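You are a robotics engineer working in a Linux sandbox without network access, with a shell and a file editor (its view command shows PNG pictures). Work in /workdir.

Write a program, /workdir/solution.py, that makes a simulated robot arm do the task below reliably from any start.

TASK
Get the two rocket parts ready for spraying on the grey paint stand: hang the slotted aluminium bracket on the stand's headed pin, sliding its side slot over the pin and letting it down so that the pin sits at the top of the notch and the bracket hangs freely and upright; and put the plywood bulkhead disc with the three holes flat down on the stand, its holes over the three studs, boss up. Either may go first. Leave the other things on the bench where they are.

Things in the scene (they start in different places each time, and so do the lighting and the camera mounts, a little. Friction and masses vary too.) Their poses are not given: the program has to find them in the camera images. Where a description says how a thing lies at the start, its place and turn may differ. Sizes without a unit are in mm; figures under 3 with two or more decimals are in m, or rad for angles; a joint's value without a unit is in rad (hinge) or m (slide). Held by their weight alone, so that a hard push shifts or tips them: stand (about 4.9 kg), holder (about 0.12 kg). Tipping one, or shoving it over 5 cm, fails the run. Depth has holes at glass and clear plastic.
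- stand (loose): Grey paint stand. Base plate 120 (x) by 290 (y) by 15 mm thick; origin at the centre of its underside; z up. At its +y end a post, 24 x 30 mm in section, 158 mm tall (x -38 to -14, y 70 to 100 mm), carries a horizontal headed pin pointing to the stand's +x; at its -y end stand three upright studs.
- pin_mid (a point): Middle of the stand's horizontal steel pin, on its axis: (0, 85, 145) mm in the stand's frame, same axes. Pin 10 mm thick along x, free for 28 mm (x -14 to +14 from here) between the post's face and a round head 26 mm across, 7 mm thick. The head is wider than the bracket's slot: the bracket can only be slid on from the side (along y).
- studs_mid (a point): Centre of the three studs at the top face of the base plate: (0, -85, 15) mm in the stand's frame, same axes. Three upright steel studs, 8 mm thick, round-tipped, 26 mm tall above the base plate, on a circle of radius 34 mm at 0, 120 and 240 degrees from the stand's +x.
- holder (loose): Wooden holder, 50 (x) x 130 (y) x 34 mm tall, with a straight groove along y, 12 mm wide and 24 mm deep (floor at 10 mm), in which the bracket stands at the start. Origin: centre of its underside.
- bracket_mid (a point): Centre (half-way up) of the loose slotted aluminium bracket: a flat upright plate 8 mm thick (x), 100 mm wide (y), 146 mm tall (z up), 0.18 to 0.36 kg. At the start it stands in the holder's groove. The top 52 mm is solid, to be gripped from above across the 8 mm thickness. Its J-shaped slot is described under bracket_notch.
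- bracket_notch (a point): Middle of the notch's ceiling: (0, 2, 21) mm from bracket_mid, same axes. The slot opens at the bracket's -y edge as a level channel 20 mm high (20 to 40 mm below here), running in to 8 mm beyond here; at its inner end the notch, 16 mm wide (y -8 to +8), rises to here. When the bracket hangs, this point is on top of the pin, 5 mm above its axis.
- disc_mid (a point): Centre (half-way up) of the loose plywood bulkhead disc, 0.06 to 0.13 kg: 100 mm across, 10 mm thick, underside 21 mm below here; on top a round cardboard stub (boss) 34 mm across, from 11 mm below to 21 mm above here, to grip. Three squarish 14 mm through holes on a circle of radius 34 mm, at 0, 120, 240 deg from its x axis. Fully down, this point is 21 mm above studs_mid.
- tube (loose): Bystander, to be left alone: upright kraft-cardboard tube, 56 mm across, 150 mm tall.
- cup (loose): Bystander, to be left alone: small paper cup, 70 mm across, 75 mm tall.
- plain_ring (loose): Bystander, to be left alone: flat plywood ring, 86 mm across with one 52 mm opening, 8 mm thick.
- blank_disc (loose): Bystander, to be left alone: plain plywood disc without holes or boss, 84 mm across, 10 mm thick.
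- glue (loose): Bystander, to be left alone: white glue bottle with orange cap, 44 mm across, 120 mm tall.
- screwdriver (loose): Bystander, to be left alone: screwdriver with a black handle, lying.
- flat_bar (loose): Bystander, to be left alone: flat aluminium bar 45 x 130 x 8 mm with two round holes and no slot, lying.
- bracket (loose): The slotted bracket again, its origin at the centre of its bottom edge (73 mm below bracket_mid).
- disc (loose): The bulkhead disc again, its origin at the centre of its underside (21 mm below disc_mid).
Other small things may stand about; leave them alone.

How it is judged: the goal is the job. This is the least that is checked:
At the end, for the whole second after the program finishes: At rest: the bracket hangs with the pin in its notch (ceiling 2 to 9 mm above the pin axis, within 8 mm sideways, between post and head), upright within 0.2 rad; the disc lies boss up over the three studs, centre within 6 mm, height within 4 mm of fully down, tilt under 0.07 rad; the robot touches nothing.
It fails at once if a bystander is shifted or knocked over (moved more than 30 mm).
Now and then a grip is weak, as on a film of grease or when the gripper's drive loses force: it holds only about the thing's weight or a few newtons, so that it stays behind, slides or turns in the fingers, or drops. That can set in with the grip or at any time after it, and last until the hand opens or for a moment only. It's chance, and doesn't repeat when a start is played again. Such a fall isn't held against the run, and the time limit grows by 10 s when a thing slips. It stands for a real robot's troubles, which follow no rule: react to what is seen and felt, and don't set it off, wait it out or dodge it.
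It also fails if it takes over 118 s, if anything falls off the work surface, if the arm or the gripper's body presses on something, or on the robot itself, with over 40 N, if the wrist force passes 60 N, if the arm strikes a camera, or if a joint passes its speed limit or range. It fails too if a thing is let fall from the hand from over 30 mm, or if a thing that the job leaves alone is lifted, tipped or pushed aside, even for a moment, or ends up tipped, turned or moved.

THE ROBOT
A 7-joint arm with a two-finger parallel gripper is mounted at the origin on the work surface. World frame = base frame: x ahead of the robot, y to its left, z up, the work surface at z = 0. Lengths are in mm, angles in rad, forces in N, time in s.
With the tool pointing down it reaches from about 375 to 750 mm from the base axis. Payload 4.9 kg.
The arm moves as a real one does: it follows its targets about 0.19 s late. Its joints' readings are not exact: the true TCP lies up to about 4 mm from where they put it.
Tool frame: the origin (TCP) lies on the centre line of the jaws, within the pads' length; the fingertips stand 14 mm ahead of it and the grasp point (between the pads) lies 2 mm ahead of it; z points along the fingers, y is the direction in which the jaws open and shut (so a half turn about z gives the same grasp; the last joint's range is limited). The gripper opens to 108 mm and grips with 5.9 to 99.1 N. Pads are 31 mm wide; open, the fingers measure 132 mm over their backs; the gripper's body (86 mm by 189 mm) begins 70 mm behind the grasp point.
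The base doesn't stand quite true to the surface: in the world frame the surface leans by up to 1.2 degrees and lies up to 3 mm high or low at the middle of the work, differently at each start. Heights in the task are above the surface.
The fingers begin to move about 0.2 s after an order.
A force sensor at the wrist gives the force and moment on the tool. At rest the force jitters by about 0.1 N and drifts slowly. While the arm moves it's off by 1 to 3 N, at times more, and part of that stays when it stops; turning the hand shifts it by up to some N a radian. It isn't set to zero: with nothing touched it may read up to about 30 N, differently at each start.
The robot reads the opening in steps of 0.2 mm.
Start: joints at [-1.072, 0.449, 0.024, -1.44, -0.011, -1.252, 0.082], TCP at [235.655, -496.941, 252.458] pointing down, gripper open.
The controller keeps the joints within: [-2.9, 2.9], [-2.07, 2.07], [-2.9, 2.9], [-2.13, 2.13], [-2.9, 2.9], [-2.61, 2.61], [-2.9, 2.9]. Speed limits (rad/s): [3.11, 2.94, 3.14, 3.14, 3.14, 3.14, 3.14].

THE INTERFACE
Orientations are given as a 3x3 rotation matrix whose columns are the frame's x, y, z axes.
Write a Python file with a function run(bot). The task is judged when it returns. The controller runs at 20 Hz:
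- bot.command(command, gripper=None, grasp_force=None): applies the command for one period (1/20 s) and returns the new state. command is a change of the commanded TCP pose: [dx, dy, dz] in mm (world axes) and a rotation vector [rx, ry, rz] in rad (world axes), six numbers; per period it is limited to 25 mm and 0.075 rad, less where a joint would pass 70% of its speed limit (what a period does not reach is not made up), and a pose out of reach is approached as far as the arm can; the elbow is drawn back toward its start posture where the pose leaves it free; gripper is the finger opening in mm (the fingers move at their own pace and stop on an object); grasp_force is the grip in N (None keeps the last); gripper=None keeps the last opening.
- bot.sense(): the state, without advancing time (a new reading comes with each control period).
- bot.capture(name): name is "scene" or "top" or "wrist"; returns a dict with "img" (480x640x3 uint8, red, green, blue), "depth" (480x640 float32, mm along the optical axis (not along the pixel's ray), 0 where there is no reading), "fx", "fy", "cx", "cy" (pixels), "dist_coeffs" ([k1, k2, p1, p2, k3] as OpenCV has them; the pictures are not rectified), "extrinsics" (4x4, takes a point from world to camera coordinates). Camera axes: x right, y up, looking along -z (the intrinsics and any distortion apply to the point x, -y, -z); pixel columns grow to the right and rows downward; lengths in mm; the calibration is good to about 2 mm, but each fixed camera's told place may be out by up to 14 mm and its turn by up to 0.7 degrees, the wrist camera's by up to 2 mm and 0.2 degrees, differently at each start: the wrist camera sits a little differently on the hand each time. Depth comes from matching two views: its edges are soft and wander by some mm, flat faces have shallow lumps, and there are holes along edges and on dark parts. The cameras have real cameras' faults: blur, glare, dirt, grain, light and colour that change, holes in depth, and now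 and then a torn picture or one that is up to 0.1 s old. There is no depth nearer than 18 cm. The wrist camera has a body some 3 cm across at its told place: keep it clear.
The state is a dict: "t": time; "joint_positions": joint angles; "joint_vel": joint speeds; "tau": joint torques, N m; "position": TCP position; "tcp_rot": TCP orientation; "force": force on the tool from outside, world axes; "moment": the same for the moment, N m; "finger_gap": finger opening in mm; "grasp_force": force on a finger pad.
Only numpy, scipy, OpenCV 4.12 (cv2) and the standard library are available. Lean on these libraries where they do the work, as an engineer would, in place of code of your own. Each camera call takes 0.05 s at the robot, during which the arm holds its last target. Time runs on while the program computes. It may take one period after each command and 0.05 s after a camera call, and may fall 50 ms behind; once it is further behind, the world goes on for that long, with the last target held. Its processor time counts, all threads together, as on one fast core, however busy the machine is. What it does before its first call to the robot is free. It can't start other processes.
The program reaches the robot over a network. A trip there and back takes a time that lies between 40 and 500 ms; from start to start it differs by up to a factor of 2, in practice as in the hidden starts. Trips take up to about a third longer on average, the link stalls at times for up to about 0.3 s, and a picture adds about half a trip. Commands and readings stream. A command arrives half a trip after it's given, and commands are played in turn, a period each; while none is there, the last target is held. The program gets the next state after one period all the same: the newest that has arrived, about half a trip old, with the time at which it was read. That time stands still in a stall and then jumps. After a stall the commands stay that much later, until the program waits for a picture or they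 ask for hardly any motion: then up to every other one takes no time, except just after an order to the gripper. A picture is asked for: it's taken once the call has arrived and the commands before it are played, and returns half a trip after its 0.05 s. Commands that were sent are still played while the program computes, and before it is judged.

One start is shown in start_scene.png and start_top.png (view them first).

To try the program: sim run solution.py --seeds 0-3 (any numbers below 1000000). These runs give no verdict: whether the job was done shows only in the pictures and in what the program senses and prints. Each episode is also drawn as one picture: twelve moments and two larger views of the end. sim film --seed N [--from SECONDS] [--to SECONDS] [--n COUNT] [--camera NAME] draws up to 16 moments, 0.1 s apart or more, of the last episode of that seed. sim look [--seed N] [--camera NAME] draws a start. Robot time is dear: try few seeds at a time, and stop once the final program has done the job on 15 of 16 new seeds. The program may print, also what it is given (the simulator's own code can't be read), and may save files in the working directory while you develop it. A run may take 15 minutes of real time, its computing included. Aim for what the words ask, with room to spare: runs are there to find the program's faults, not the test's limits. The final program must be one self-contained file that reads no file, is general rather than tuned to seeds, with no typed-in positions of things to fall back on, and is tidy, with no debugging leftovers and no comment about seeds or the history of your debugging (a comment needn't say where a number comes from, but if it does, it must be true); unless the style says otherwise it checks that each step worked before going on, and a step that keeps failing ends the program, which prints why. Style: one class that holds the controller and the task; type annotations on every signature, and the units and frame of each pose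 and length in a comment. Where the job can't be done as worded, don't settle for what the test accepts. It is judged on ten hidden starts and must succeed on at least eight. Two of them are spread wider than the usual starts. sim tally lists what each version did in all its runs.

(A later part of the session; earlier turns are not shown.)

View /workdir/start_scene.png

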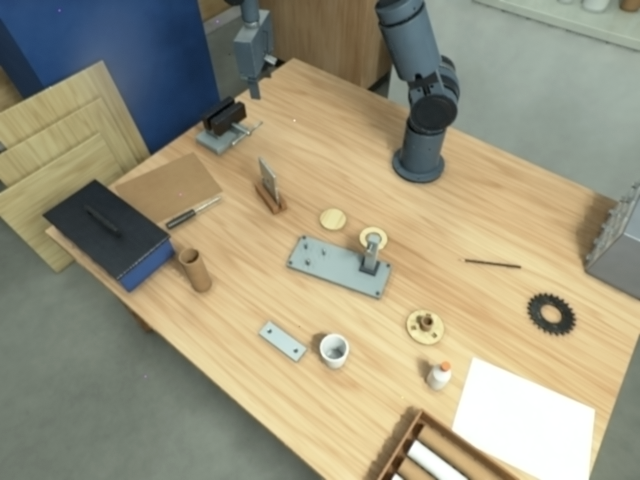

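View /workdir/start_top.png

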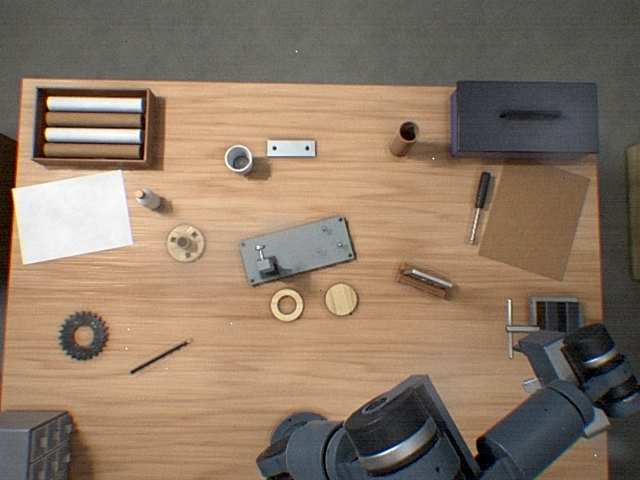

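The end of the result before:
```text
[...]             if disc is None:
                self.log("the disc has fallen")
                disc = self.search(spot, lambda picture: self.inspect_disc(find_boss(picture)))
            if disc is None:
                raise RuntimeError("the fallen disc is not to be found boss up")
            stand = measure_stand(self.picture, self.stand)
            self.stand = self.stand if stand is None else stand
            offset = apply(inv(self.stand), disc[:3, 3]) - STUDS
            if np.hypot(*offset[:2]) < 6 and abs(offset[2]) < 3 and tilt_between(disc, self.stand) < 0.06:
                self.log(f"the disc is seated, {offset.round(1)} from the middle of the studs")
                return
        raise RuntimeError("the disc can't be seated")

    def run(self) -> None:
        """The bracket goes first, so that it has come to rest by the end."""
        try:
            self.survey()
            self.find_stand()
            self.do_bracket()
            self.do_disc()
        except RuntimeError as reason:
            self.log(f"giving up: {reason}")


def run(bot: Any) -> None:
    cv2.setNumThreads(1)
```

```bash
cd /workdir && sim run solution.py --seeds 117-121 2>&1 | tail -60; sim tally
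```

```text
seed 117: ran (50.58 s, 1.17 s of it while the program computed)
  peaks (forces smoothed over 0.04 s; joint_speed as a share of its limit): {'wrist_N': 3.46, 'joint_speed': 0.32}
  printed:
      28.1 s  the notch's ceiling is at [1.4 1.2 5.1] mm from the pin, the bracket's tilt 0.04 rad
      49.0 s  the disc is seated, [-1.  -1.8 -0.1] from the middle of the studs
seed 118: ran (54.98 s, 1.15 s of it while the program computed)
  peaks (forces smoothed over 0.04 s; joint_speed as a share of its limit): {'wrist_N': 3.98, 'joint_speed': 0.5}
  printed:
      31.3 s  the notch's ceiling is at [0.6 2.2 4.8] mm from the pin, the bracket's tilt 0.03 rad
      53.3 s  the disc is seated, [-0.7 -0.1 -0.1] from the middle of the studs
seed 119: ran (60.28 s, 1.26 s of it while the program computed)
  peaks (forces smoothed over 0.04 s; joint_speed as a share of its limit): {'wrist_N': 3.23, 'joint_speed': 0.69}
  printed:
      35.6 s  the notch's ceiling is at [-1.2  1.   4.2] mm from the pin, the bracket's tilt 0.00 rad
      58.6 s  the disc is seated, [-1.8  1.6  0. ] from the middle of the studs
seed 120: ran (54.41 s, 1.18 s of it while the program computed)
  peaks (forces smoothed over 0.04 s; joint_speed as a share of its limit): {'wrist_N': 23.89, 'joint_speed': 0.46}
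  printed:
      29.8 s  the notch's ceiling is at [ 0.9 -0.2  5.4] mm from the pin, the bracket's tilt 0.02 rad
      52.8 s  the disc is seated, [-0.6  0.4 -0. ] from the middle of the studs
seed 121: ran (60.07 s, 1.23 s of it while the program computed)
  peaks (forces smoothed over 0.04 s; joint_speed as a share of its limit): {'wrist_N': 20.17, 'joint_speed': 0.34}
  printed:
      32.2 s  the notch's ceiling is at [-0.7  2.8  4.4] mm from the pin, the bracket's tilt 0.01 rad
      58.4 s  the disc is seated, [-0.   0.3 -0.2] from the middle of the studs
seed 117 drawn, picture: /workdir/pics/film_59_117.png
seed 118 drawn, picture: /workdir/pics/film_59_118.png
seed 119 drawn, picture: /workdir/pics/film_59_119.png
seed 120 drawn, picture: /workdir/pics/film_59_120.png
seed 121 drawn, picture: /workdir/pics/film_59_121.png
5 run
versions 1-8: 22 runs
version 9, dev.py: 2 runs, on seeds 10-11; peak wrist force 15 N, highest fall 159 mm, largest shift of a thing to be left alone 1 mm
version 10, dev.py: 1 runs, on seeds 11; peak wrist force 4 N, highest fall 132 mm, largest shift of a thing to be left alone 5 mm
version 11, dev.py: 1 runs, on seeds 10; peak wrist force 18 N, highest fall 0 mm, largest shift of a thing to be left alone 0 mm
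version 12, dev.py: 1 runs, on seeds 9; peak wrist force 4 N, highest fall 100 mm, largest shift of a thing to be left alone 0 mm
version 13, dev.py: 1 runs, on seeds 13; peak wrist force 46 N, highest fall 0 mm, largest shift of a thing to be left alone 0 mm
version 14, dev.py: 1 runs, on seeds 13; peak wrist force 60 N, highest fall 0 mm, largest shift of a thing to be left alone 0 mm
version 15, dev.py: 1 runs, on seeds 13; peak wrist force 25 N, highest fall 0 mm, largest shift of a thing to be left alone 0 mm
version 16, dev.py: 4 runs, on seeds 7,12,101,103; peak wrist force 4 N, highest fall 0 mm, largest shift of a thing to be left alone 1 mm
version 17, solution.py: 6 runs, on seeds 100-105; peak wrist force 22 N, highest fall 0 mm, largest shift of a thing to be left alone 3 mm
version 18, dev.py: 1 runs, on seeds 101; peak wrist force 3 N, highest fall 0 mm, largest shift of a thing to be left alone 0 mm
version 19, solution.py as it stands: 16 runs, on seeds 106-121; peak wrist force 27 N, highest fall 9 mm, largest shift of a thing to be left alone 27 mm
version 20, dev.py: 2 runs, on seeds 108-109; peak wrist force 26 N, highest fall 0 mm, largest shift of a thing to be left alone 4 mm
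```

```bash
cd /workdir && sim tally --help 2>&1 | head -20; ls pics | tail -30; python3 - <<'E'
import cv2,glob,numpy as np
rows=[]
for s in range(106,122):
    f=sorted(glob.glob(f'pics/film_*_{s}.png'),key=lambda n:int(n.split('_')[1]))[0]
    im=cv2.imread(f); a=im[0:225,0:300]; b=im[450:675,900:1200]
    d=cv2.absdiff(a,b).max(axis=2); d=np.clip(d.astype(int)*3,0,255).astype(np.uint8)
    o=np.dstack([cv2.cvtColor(a,cv2.COLOR_BGR2GRAY)]*2+[cv2.cvtColor(b,cv2.COLOR_BGR2GRAY)])
    o=cv2.resize(o[50:225,40:270],None,fx=2,fy=2,interpolation=cv2.INTER_CUBIC)
    cv2.putText(o,str(s),(5,20),0,0.7,(0,255,255),2); rows.append(o)
cv2.imwrite('cmp.png',np.vstack([np.hstack(rows[i:i+4]) for i in range(0,16,4)]))
E
```

View /workdir/cmp.png

```text
usage: sim tally [-h] [program]

positional arguments:
  program

options:
  -h, --help  show this help message and exit
film_49_108.png
film_49_109.png
film_54_112.png
film_54_113.png
film_54_114.png
film_54_115.png
film_54_116.png
film_59_117.png
film_59_118.png
film_59_119.png
film_59_120.png
film_59_121.png
look_1.png
look_10.png
look_11.png
look_12.png
look_2.png
look_3.png
look_4.png
look_5.png
look_6.png
look_7.png
look_8.png
look_9.png
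m0.png
m1.png
part_0_10.png
part_1_13.png
part_2_13.png
part_3_13.png
```

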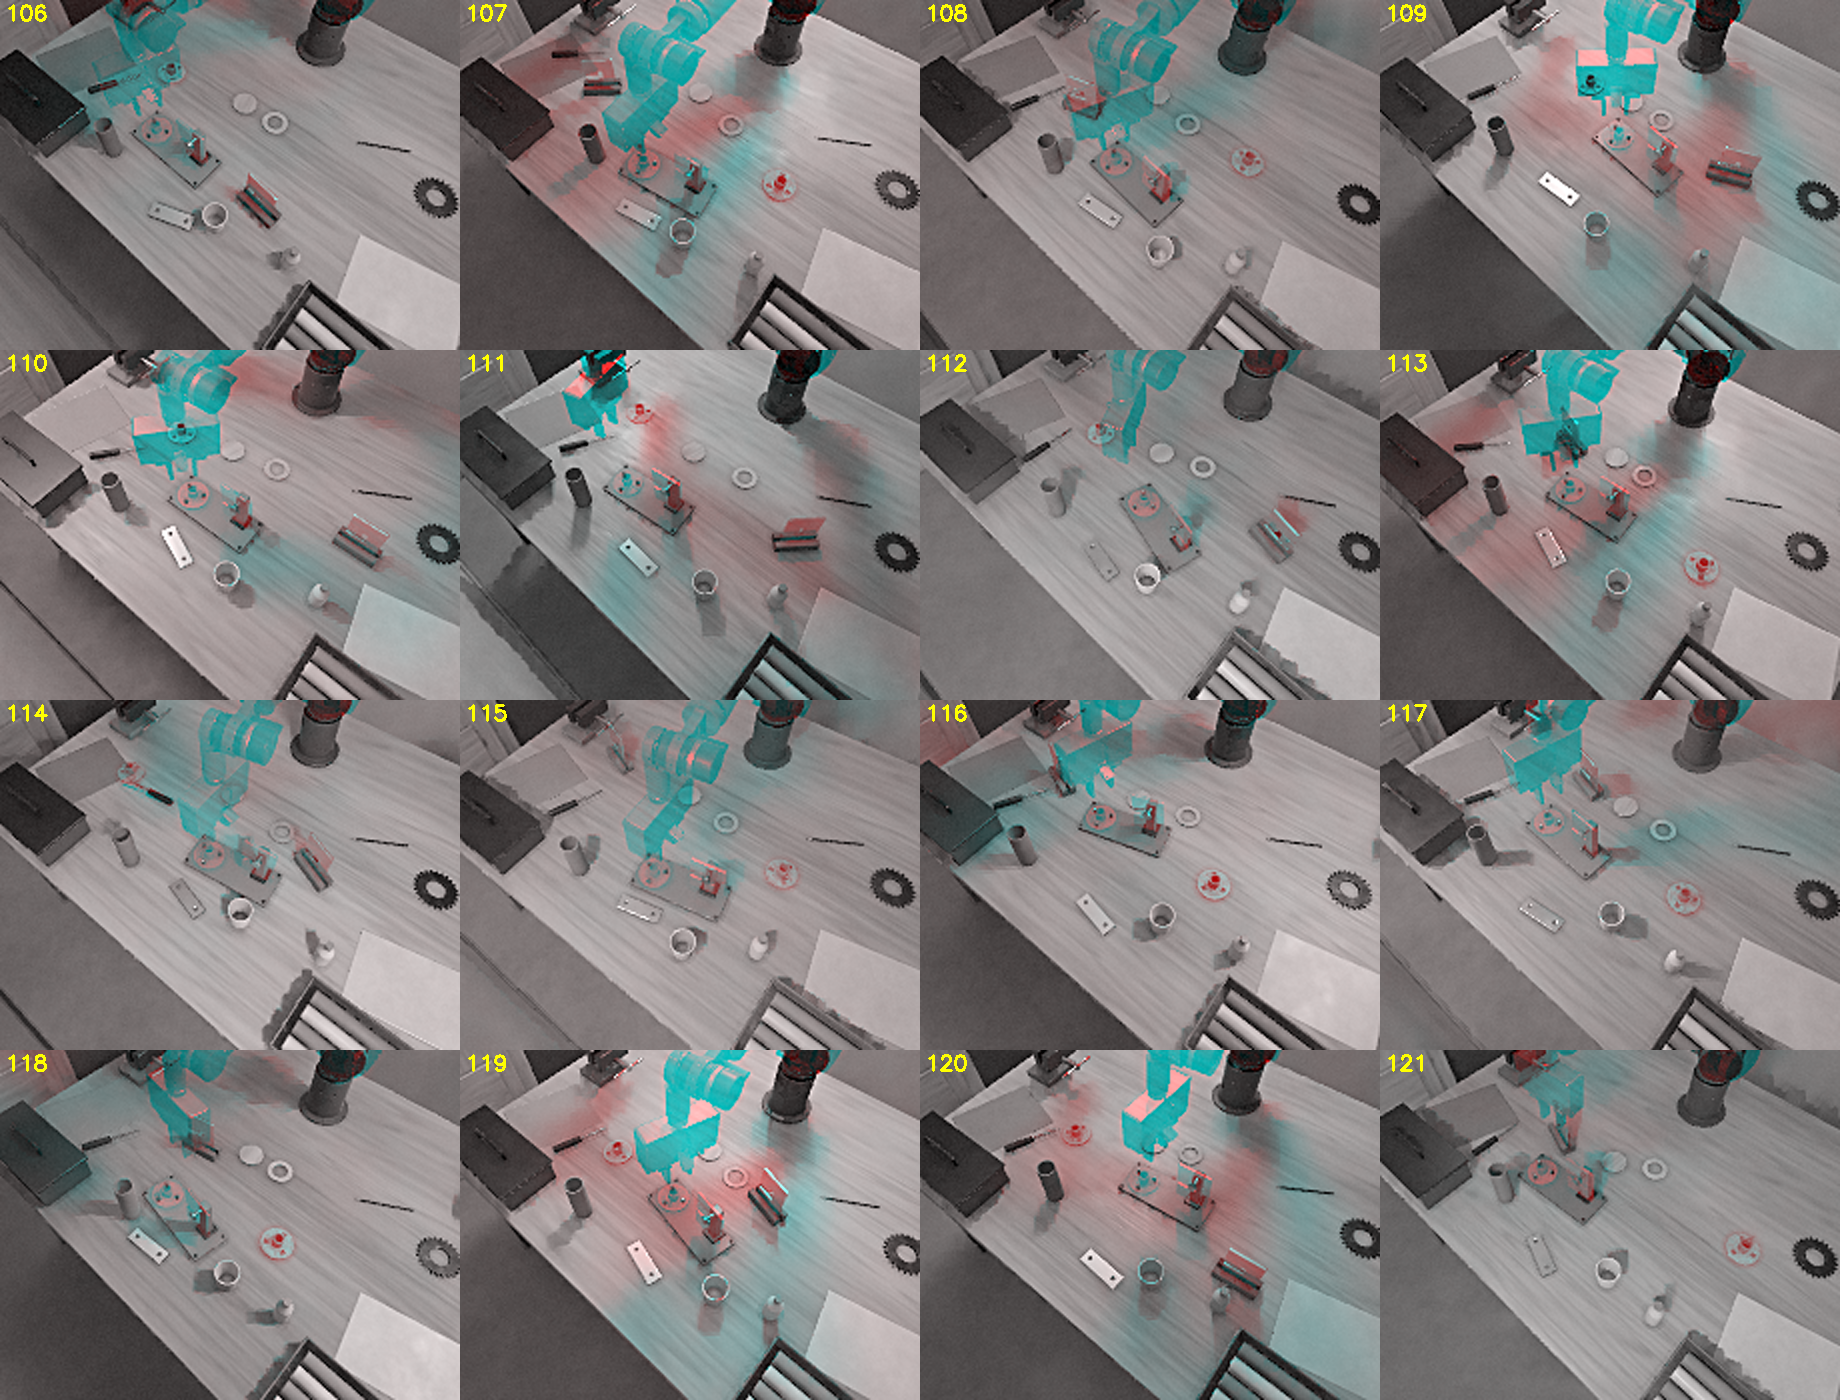

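```bash
cd /workdir && sim film --seed 114 --from 42 --to 49 --n 12 --camera wrist; sim film --seed 114 --from 0 --to 63 --n 2 --camera top; sim film --seed 110 --from 12 --to 26 --n 16 --camera scene
```

```text
picture: /workdir/pics/part_4_114.png
picture: /workdir/pics/part_5_114.png
picture: /workdir/pics/part_6_110.png
```

View /workdir/pics/part_4_114.png

View /workdir/pics/part_5_114.png

View /workdir/pics/part_6_110.png

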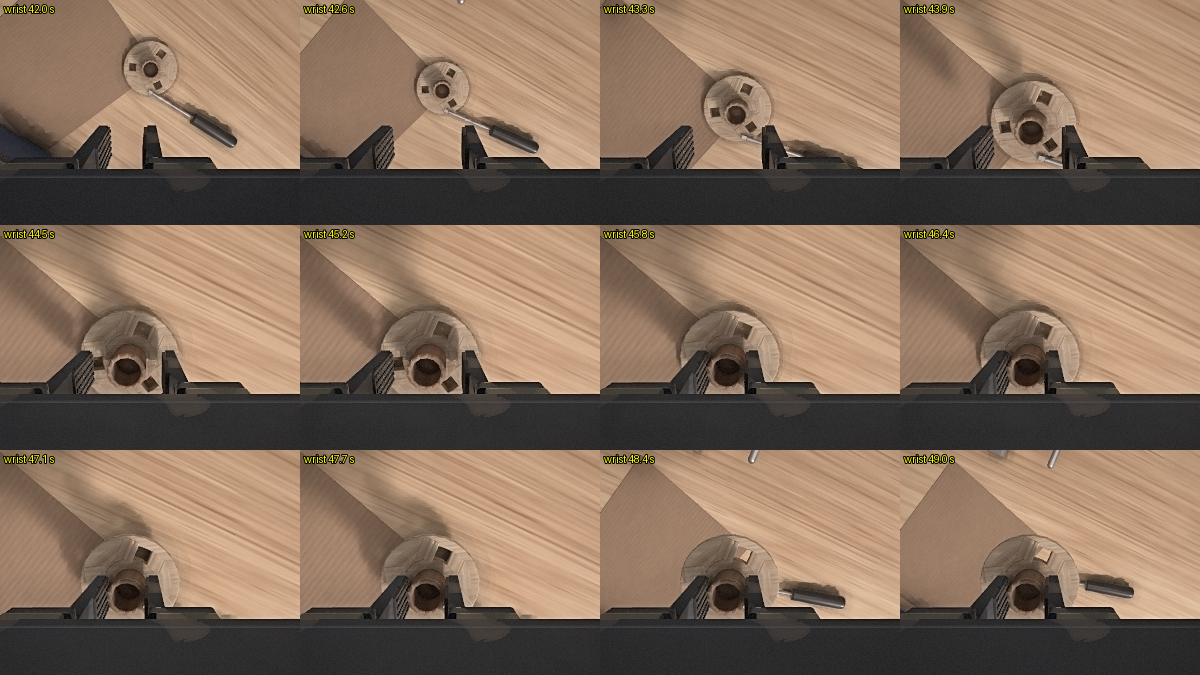

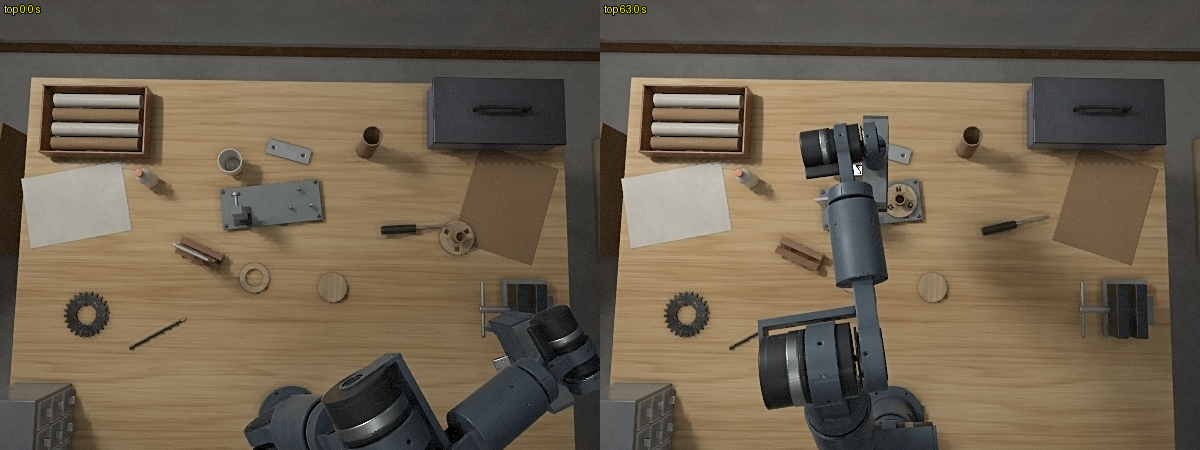

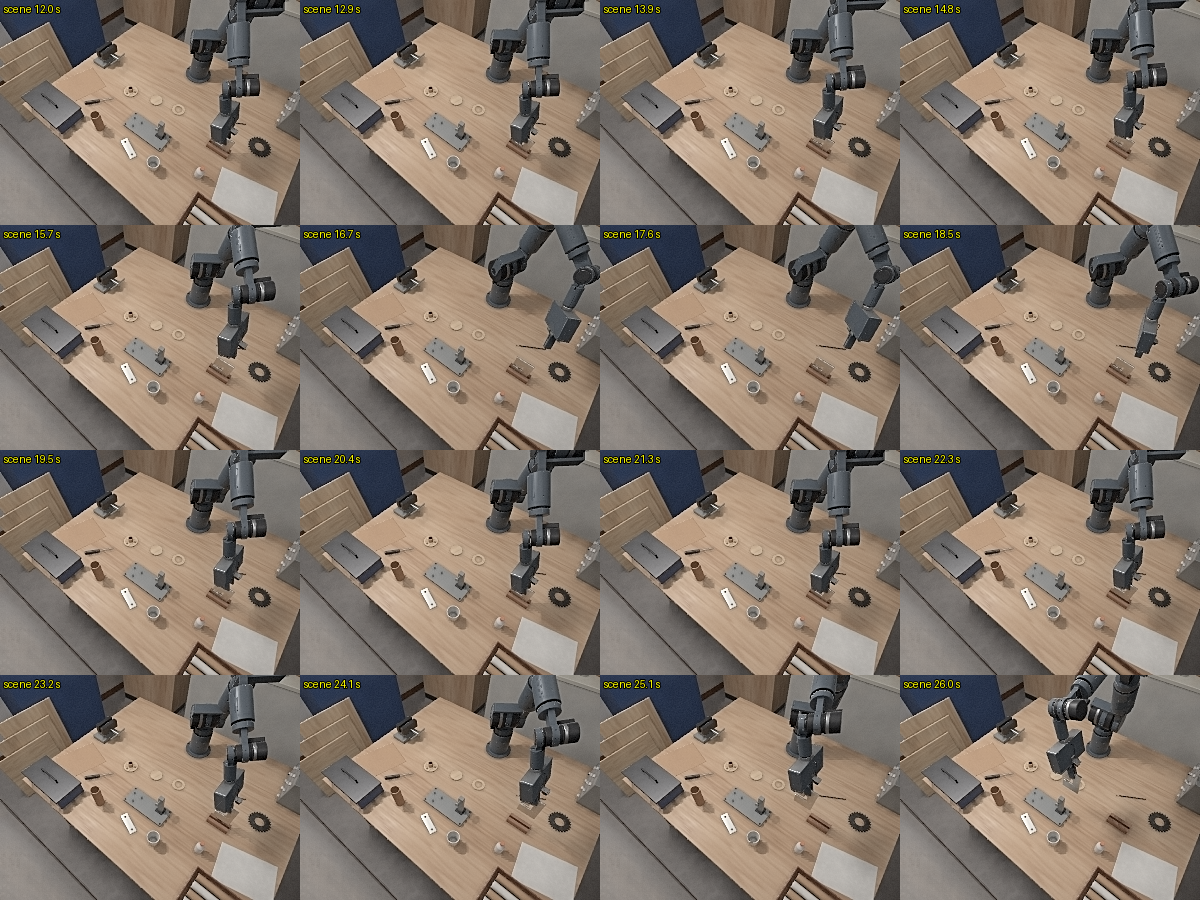

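```bash
cd /workdir && cat > chk.py <<'E'
import subprocess,cv2,numpy as np
out=[]
for s in range(106,122):
    row=[]
    for cam in ('scene','top'):
        r=subprocess.run(f'sim film --seed {s} --from 0 --to 118 --n 2 --camera {cam}',shell=True,capture_output=True,text=True)
        im=cv2.imread(r.stdout.split('picture:')[1].strip())
        a,b=[cv2.cvtColor(x,cv2.COLOR_BGR2GRAY).astype(np.float32) for x in (im[:,:600],im[:,600:])]
        n=lambda g:np.clip(128*g/(cv2.GaussianBlur(g,(0,0),8)+1),0,255).astype(np.uint8)
        o=np.dstack([n(a),n(a),n(b)])
        o=o[130:390,130:450] if cam=='scene' else o[90:350,110:530]
        row.append(o)
    o=cv2.resize(np.hstack(row),None,fx=1.3,fy=1.3,interpolation=cv2.INTER_CUBIC)
    cv2.putText(o,str(s),(5,20),0,0.7,(0,255,255),2); out.append(o)
for k in (0,1):
    t=out[8*k:8*k+8]
    cv2.imwrite(f'chk{k}.png',np.vstack([np.hstack(t[i:i+2]) for i in range(0,8,2)]))
E
python3 chk.py
```

View /workdir/chk0.png

View /workdir/chk1.png

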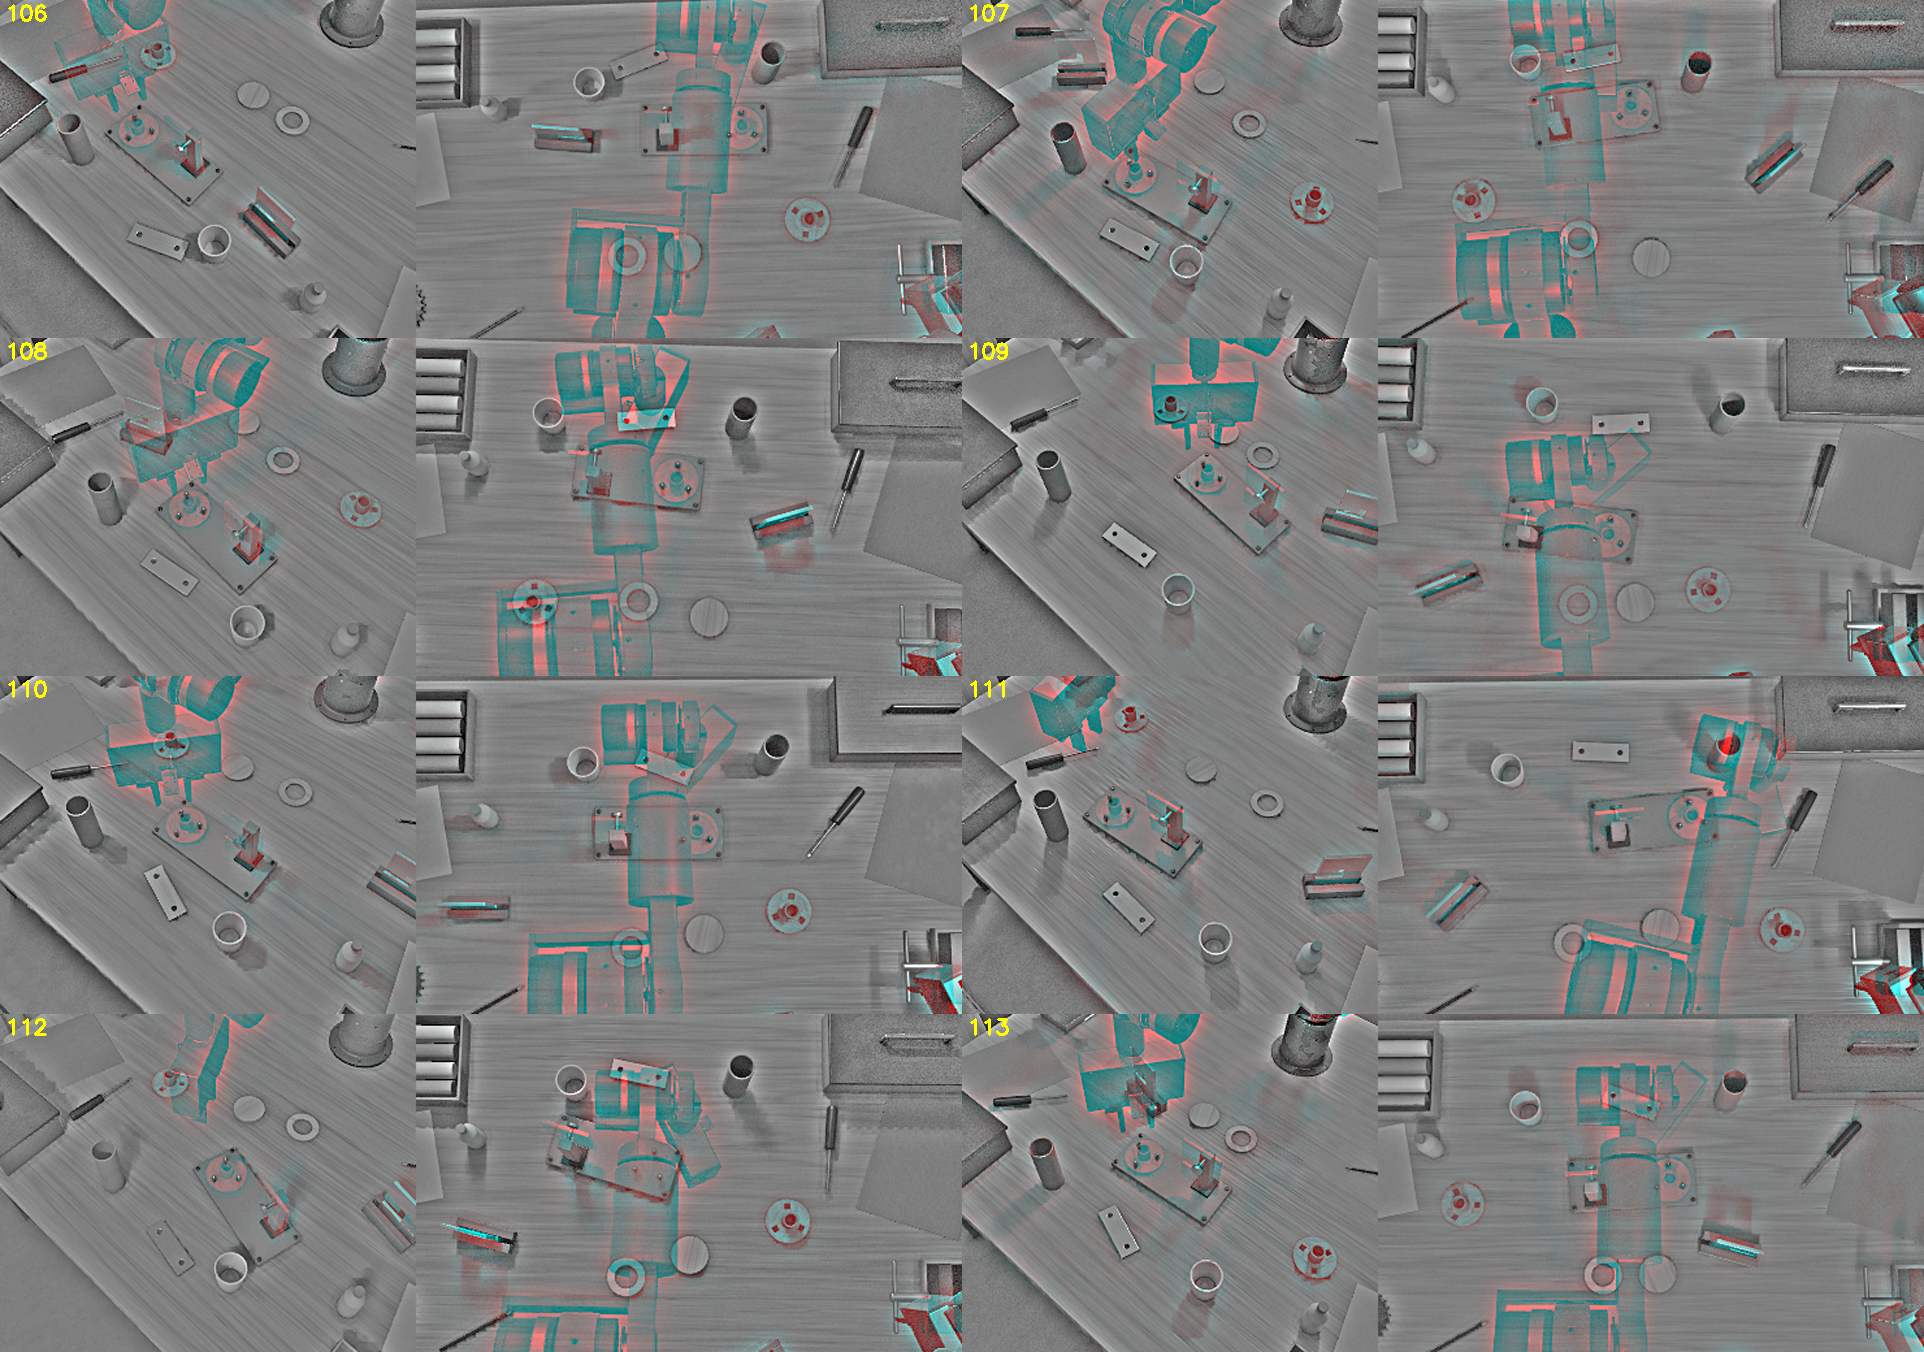

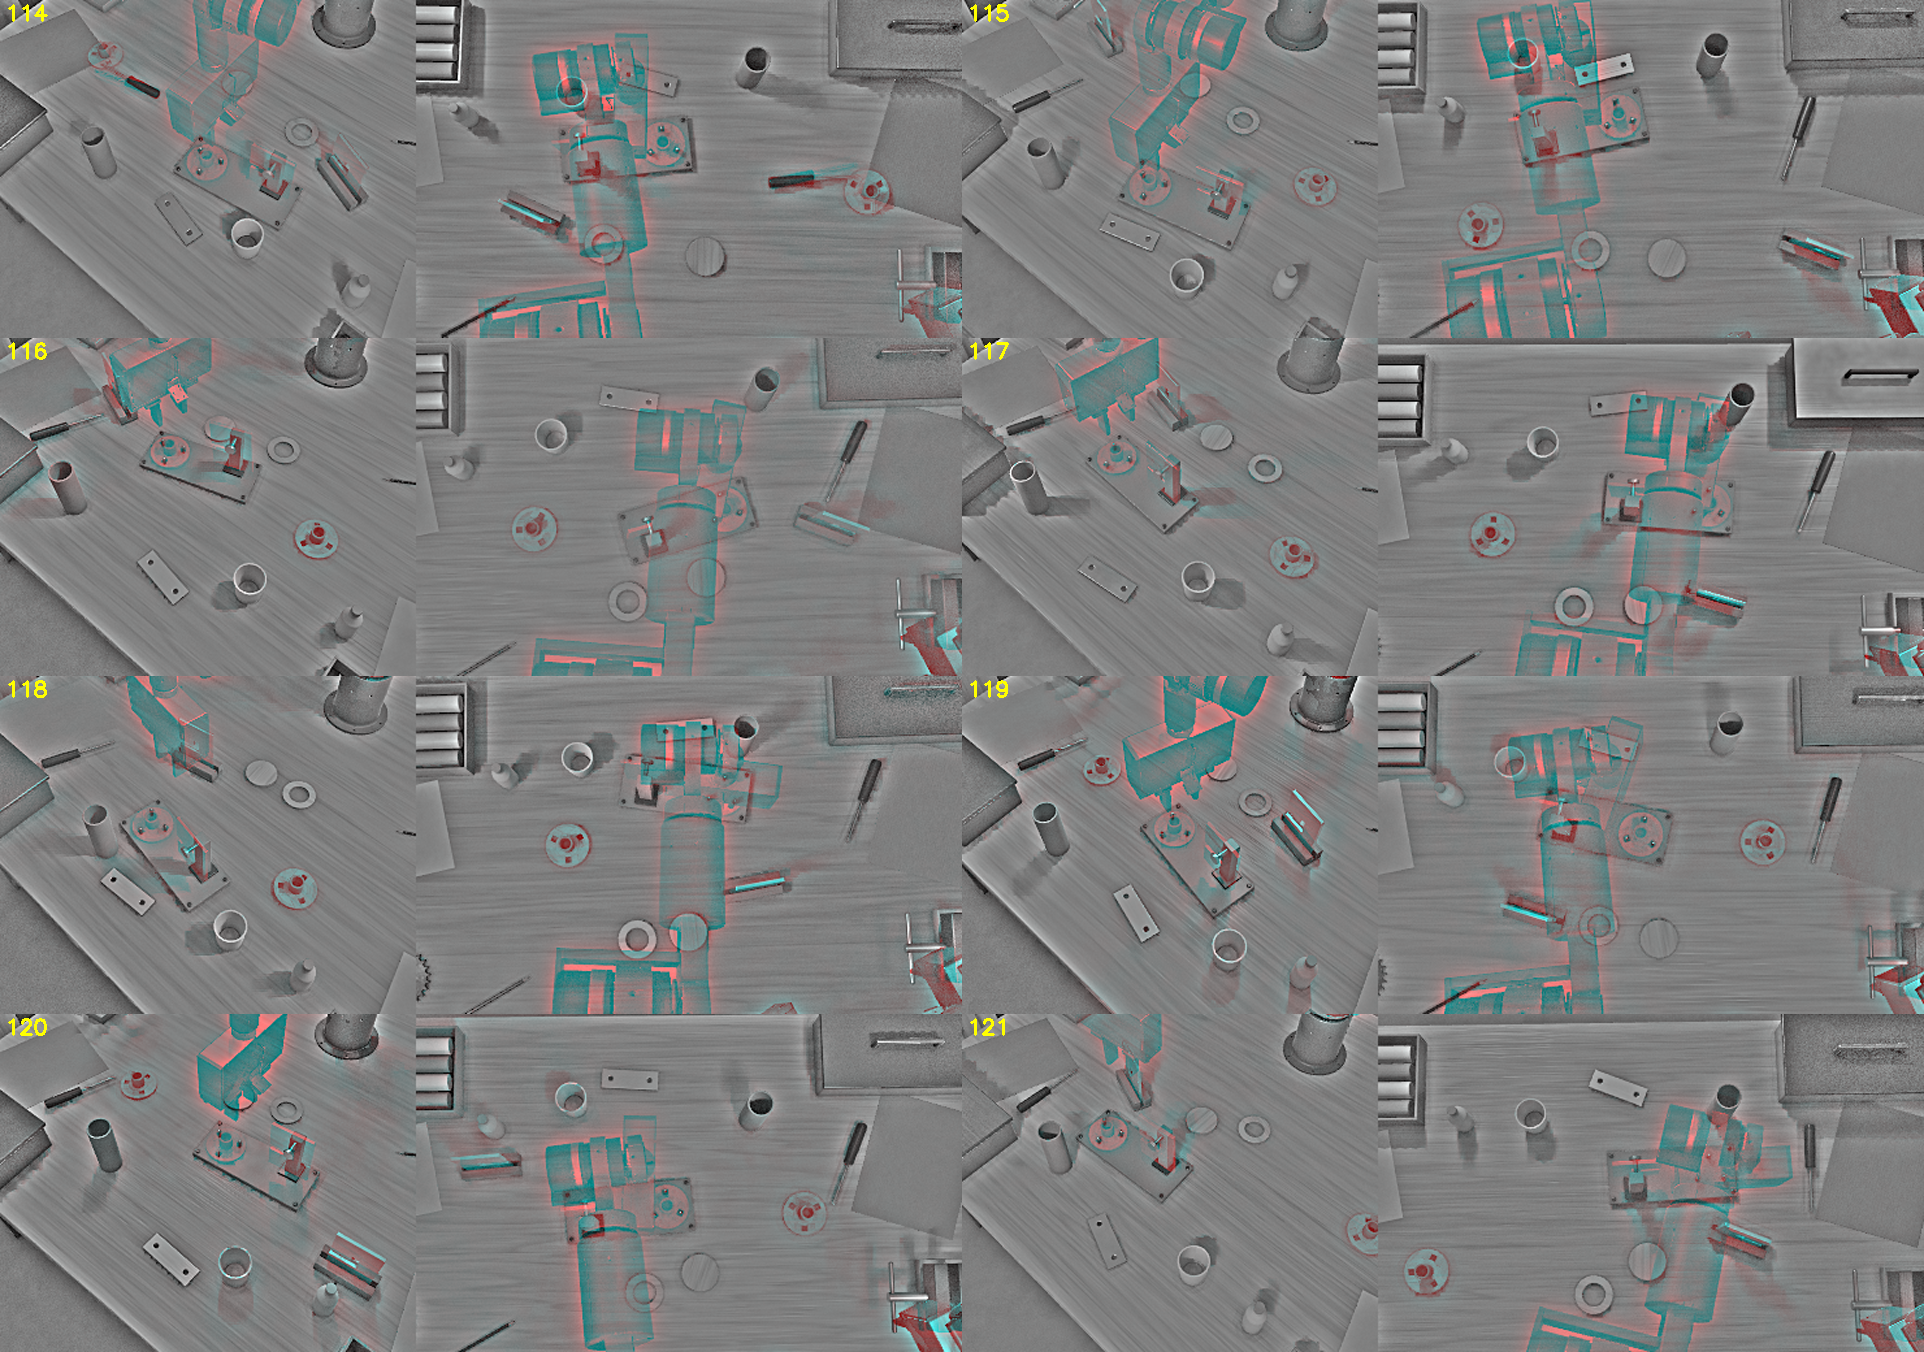

